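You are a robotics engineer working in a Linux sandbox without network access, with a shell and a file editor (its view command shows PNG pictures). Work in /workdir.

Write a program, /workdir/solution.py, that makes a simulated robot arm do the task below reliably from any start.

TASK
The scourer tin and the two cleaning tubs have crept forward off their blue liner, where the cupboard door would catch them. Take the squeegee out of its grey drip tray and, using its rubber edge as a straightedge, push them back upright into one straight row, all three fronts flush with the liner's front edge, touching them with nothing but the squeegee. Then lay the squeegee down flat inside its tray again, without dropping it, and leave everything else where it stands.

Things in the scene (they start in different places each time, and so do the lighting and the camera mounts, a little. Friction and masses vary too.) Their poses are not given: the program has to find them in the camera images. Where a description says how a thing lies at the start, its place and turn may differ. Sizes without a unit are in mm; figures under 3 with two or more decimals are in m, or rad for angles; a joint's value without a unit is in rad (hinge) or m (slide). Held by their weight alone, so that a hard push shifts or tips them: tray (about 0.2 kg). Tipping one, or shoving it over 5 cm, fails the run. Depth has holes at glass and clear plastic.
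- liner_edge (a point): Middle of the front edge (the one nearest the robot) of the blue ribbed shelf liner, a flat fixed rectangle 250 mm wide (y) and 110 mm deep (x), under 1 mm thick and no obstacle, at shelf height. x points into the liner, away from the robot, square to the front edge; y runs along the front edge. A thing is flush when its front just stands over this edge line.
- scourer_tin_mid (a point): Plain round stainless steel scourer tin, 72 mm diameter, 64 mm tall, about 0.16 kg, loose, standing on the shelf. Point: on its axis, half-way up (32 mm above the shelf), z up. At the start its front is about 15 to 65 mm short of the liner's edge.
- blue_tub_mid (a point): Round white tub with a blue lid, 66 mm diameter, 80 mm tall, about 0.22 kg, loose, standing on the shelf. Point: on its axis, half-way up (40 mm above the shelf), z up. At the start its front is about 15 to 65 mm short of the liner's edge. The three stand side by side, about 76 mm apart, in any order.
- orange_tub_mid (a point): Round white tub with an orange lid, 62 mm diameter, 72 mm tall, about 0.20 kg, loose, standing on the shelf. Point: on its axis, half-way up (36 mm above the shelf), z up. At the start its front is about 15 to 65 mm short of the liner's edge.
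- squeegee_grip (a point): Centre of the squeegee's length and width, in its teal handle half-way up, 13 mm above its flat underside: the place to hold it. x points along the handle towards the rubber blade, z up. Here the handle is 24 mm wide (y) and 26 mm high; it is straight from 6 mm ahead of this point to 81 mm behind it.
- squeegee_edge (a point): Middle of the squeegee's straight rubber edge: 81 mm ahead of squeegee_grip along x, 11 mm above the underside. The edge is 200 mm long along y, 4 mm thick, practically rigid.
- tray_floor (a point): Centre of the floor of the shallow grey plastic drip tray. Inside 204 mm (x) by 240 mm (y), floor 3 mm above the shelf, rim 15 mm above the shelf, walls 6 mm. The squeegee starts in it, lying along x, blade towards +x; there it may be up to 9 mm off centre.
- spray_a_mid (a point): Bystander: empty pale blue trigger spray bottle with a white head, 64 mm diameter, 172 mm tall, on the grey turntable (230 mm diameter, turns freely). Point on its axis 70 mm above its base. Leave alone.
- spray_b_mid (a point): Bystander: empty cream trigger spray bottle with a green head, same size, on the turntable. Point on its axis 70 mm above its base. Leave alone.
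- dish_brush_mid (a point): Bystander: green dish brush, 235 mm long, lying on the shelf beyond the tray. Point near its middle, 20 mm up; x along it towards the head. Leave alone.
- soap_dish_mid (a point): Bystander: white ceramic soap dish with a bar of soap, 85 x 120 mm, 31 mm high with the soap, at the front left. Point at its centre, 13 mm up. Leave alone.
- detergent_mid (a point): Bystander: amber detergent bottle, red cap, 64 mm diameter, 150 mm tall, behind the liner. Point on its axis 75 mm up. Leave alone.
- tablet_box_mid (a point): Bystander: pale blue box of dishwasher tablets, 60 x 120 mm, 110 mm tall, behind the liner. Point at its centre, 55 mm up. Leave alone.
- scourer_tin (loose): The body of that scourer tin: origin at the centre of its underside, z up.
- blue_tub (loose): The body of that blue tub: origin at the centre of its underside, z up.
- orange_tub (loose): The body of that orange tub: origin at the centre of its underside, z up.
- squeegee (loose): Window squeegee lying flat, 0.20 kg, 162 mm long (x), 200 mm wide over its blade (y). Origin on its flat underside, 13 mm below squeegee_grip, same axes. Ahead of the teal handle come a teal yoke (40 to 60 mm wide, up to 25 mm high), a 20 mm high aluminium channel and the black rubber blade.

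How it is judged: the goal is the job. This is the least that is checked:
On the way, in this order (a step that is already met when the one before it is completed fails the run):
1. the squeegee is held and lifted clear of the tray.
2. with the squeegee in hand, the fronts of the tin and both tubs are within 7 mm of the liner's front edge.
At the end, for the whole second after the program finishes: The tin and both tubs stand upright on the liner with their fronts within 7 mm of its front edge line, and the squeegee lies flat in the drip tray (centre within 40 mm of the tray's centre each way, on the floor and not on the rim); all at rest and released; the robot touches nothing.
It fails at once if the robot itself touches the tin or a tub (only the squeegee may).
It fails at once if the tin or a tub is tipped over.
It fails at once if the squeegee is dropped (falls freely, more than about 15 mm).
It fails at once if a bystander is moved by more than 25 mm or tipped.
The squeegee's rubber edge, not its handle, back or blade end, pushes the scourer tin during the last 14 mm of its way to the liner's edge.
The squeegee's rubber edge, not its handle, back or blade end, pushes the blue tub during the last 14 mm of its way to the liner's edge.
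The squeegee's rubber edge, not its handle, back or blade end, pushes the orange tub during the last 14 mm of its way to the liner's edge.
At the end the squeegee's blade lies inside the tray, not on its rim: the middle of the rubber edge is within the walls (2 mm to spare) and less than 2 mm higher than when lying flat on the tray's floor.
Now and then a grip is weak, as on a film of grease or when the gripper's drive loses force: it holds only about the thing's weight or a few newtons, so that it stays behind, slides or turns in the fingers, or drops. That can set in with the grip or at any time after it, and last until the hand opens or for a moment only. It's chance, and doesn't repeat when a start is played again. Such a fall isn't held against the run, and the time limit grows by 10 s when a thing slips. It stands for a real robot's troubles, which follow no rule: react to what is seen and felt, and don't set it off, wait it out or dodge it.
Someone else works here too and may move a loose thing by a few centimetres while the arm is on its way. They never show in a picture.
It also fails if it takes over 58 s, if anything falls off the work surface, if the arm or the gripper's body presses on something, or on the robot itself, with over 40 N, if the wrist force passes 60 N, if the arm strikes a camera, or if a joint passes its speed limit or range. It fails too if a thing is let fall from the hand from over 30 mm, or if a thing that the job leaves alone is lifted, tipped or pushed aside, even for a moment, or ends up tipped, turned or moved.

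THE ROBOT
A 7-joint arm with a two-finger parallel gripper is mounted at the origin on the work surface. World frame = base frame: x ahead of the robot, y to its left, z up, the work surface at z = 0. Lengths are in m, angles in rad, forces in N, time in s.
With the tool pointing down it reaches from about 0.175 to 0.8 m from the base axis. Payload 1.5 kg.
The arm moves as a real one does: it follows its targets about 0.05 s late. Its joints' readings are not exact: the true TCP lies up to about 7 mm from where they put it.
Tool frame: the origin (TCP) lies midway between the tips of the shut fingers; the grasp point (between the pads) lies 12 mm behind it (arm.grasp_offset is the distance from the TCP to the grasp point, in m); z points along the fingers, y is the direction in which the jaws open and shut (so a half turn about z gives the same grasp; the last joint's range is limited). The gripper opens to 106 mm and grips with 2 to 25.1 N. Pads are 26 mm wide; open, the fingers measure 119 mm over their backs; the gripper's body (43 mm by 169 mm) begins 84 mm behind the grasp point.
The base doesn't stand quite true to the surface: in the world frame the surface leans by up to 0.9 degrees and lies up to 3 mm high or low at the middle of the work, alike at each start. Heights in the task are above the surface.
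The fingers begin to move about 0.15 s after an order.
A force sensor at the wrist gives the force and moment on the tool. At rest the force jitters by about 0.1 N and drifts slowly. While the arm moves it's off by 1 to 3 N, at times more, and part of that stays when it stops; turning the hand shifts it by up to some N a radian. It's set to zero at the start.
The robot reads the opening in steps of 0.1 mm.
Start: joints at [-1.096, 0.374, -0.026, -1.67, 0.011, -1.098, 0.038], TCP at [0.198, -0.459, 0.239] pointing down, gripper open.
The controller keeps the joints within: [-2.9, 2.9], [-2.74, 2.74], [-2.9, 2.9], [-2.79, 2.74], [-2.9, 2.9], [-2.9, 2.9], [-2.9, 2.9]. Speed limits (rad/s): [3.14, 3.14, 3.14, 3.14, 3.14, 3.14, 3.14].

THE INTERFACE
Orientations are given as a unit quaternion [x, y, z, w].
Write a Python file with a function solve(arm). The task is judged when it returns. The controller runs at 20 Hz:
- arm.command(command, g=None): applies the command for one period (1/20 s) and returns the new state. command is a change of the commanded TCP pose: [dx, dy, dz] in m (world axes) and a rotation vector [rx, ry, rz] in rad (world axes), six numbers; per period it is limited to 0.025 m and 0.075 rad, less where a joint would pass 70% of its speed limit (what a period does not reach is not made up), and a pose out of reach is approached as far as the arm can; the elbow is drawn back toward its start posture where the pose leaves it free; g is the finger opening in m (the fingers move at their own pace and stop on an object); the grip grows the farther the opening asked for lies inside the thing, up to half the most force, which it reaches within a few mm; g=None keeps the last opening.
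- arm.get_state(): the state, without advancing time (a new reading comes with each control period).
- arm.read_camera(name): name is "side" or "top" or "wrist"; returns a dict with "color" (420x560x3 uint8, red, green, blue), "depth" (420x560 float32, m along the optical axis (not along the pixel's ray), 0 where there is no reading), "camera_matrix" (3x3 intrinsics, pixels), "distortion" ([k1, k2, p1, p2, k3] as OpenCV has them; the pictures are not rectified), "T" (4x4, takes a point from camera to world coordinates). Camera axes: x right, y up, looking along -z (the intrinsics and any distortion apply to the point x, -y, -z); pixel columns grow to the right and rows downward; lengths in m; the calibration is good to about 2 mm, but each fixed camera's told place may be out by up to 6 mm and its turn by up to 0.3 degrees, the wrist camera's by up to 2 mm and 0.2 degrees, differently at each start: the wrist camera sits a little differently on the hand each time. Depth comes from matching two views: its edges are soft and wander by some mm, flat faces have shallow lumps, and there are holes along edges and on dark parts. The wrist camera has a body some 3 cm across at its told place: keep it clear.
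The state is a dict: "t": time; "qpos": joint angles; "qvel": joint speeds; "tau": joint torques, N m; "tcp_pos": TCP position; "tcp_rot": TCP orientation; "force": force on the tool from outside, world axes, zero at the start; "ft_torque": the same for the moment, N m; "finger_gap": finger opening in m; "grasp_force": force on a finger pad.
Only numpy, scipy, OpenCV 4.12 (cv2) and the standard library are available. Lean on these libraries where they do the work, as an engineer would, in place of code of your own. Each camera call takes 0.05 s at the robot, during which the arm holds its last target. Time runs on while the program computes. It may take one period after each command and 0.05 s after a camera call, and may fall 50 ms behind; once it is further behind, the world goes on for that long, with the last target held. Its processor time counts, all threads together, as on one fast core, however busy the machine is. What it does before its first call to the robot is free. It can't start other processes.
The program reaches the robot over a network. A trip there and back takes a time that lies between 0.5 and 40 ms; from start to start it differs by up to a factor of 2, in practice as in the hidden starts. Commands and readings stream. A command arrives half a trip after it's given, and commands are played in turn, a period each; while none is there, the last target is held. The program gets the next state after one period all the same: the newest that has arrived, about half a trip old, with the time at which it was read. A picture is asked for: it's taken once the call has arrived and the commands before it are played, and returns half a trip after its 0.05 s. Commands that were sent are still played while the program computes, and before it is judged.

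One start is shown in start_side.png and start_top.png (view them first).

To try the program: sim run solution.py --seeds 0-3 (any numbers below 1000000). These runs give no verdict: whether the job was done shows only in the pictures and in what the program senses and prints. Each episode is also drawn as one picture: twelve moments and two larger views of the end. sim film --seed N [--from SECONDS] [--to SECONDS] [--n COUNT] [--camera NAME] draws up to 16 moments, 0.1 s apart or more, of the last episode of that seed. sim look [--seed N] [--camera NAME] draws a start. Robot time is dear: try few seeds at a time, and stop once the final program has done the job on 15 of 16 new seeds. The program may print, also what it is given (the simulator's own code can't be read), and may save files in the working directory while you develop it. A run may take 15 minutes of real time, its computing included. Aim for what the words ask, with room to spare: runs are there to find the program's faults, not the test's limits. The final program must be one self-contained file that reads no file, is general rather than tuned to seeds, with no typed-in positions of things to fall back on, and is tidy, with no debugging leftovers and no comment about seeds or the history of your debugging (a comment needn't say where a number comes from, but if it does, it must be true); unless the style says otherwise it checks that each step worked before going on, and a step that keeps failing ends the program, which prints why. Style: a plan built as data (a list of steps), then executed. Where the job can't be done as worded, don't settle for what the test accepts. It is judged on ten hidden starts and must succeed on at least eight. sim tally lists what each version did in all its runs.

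View /workdir/start_side.png

View /workdir/start_top.png

```bash
cd /workdir; ls -la; sim --help; sim run --help; sim look --help; sim film --help; nproc; python3 -c "import numpy, scipy, cv2; print(numpy.__version__, scipy.__version__)"; python3 -c "import matplotlib"
```

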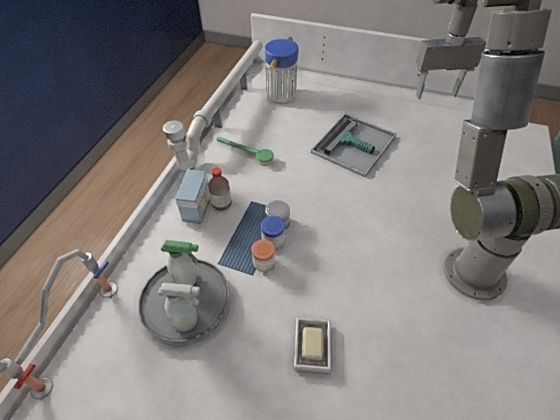

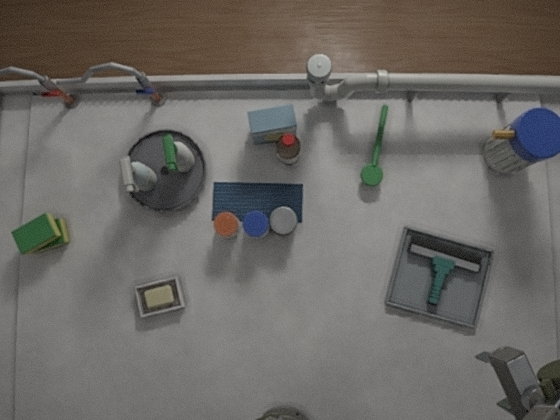

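```text
total 668
drwxr-xr-x  3 agent agent   4096 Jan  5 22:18 .
drwxr-xr-x 23 root  root    4096 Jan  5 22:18 ..
drwxr-xr-x  2 agent agent   4096 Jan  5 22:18 pics
-rw-r--r--  1 agent agent 337164 Jan  1  1970 start_side.png
-rw-r--r--  1 agent agent 327798 Jan  1  1970 start_top.png
usage: sim [-h] {run,look,film,tally} ...

positional arguments:
  {run,look,film,tally}

options:
  -h, --help            show this help message and exit
usage: sim run [-h] [--seeds SEEDS] [--film] program

positional arguments:
  program

options:
  -h, --help     show this help message and exit
  --seeds SEEDS
  --film
usage: sim look [-h] [--seed SEED] [--camera CAMERA]

options:
  -h, --help       show this help message and exit
  --seed SEED
  --camera CAMERA
usage: sim film [-h] [--seed SEED] [--from START] [--to STOP] [--n N]
                [--camera CAMERA]

options:
  -h, --help       show this help message and exit
  --seed SEED
  --from START
  --to STOP
  --n N
  --camera CAMERA
4
2.3.5 1.16.1
Traceback (most recent call last):
  File "<string>", line 1, in <module>
    import matplotlib
ModuleNotFoundError: No module named 'matplotlib'
```

```bash
cd /workdir; for s in 1 2 3 4; do sim look --seed $s --camera top; done; sim look --seed 1 --camera wrist; sim look --seed 2; ls pics; sim tally
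```

```text
picture: /workdir/pics/look_1.png
picture: /workdir/pics/look_2.png
picture: /workdir/pics/look_3.png
picture: /workdir/pics/look_4.png
picture: /workdir/pics/look_5.png
picture: /workdir/pics/look_6.png
look_1.png
look_2.png
look_3.png
look_4.png
look_5.png
look_6.png
no runs yet
```

```bash
cd /workdir; python3 -c "
import cv2,numpy as np
a=[cv2.imread(f'pics/look_{i}.png') for i in range(1,7)]
print([x.shape for x in a])
a=[cv2.resize(x,(560,420)) for x in a]
cv2.imwrite('m.png',np.vstack([np.hstack(a[:3]),np.hstack(a[3:])]))"
```

View /workdir/m.png

```text
[(420, 560, 3), (420, 560, 3), (420, 560, 3), (420, 560, 3), (420, 560, 3), (420, 560, 3)]
```

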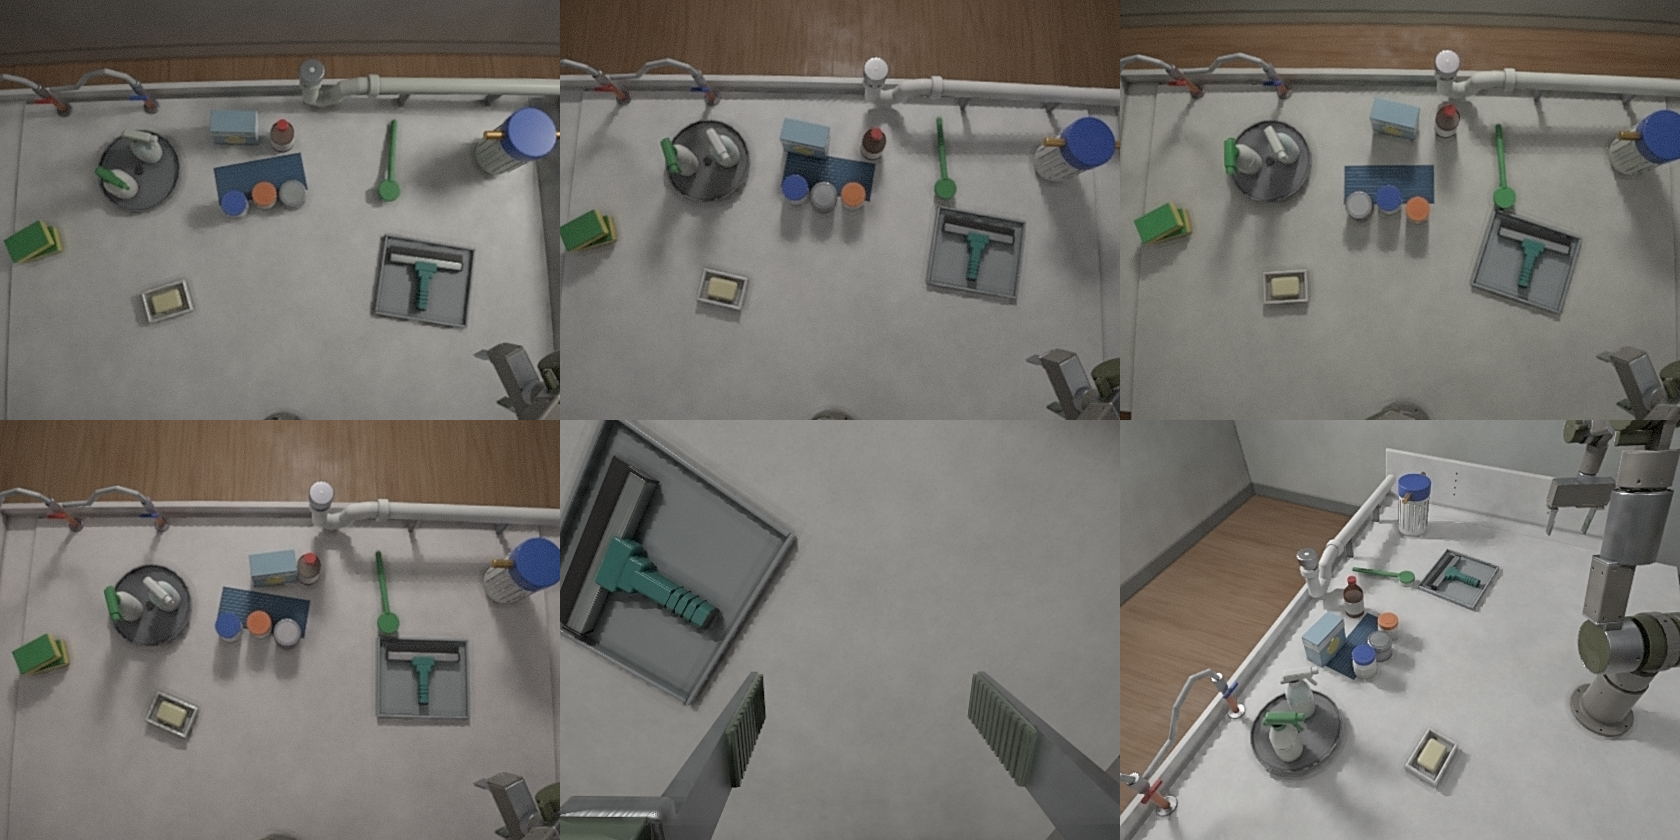

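```bash
cd /workdir; mkdir -p dev; cat > dev/probe0.py <<'E'
import numpy as np, pickle
from scipy.spatial.transform import Rotation as R
def solve(arm):
    np.set_printoptions(precision=4,suppress=True)
    s=arm.get_state(); print(s, arm.grasp_offset, [a for a in dir(arm) if not a.startswith('_')])
    d={n:arm.read_camera(n) for n in ('top','side','wrist')}
    for n in d: print(n,d[n]['T'],d[n]['camera_matrix'],d[n]['distortion'])
    H=np.eye(4);H[:3,:3]=R.from_quat(s['tcp_rot']).as_matrix();H[:3,3]=s['tcp_pos']
    print(H); print(np.linalg.inv(H)@d['wrist']['T'])
    pickle.dump((s,d),open('dev/p0.pkl','wb'))
E
sim run dev/probe0.py --seeds 1; ls dev
```

```text
seed 1: ran (1.48 s)
  peaks (forces smoothed over 0.04 s; joint_speed as a share of its limit): {'wrist_N': 0.1, 'joint_speed': 0.0}
  printed:
    {'t': 0.0, 'qpos': array([-1.0957,  0.3809, -0.0252, -1.6696,  0.0127, -1.0982,  0.0378]), 'qvel': array([-0.005 ,  0.0019,  0.0027,  0.0026,  0.0016,  0.0025,  0.0013]), 'tau': array([  0.05  , -23.955 ,  -1.6936,  10.3566,  -0.6221,  -0.0039,
             0.0338]), 'tcp_pos': array([ 0.1992, -0.4583,  0.2348]), 'tcp_rot': array([ 0.8357, -0.5492, -0.0025, -0.0026]), 'force': array([0., 0., 0.]), 'ft_torque': array([ 0.0029, -0.0066,  0.002 ]), 'grasp_force': 0.0, 'finger_gap': 0.106} 0.0115 ['MotionError', 'command', 'get_state', 'grasp_offset', 'read_camera']
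    top [[-0.0203  0.9862 -0.1641  0.4049]
     [-0.9997 -0.0184  0.013   0.0098]
     [ 0.0098  0.1643  0.9864  1.2305]
     [ 0.      0.      0.      1.    ]] [[453.5458   0.     282.8021]
     [  0.     453.5458 209.3411]
     [  0.       0.       1.    ]] [-0.0895  0.      0.      0.      0.    ]
    side [[-0.9459  0.227  -0.2319  0.3315]
     [-0.324  -0.7002  0.6362  0.7287]
     [-0.0179  0.6769  0.7358  0.9304]
     [ 0.      0.      0.      1.    ]] [[394.5445   0.     275.3737]
     [  0.     394.5445 203.7123]
     [  0.       0.       1.    ]] [0.0195 0.     0.     0.     0.    ]
    wrist [[-0.918   0.3797  0.1144  0.2468]
     [-0.3965 -0.8772 -0.2708 -0.5245]
     [-0.0025 -0.294   0.9558  0.3879]
     [ 0.      0.      0.      1.    ]] [[326.7802   0.     274.9039]
     [  0.     326.7802 212.244 ]
     [  0.       0.       1.    ]] [-0.0127  0.      0.      0.      0.    ]
    [[ 0.3968 -0.9179 -0.0013  0.1992]
     [-0.9179 -0.3968  0.0072 -0.4583]
     [-0.0071 -0.0017 -1.      0.2348]
     [ 0.      0.      0.      1.    ]]
    [[-0.0004  0.9579  0.2872  0.0786]
     [ 1.      0.0001  0.0009 -0.0177]
     [ 0.0008  0.2872 -0.9579 -0.1536]
     [ 0.      0.      0.      1.    ]]
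1 run
p0.pkl
probe0.py
```

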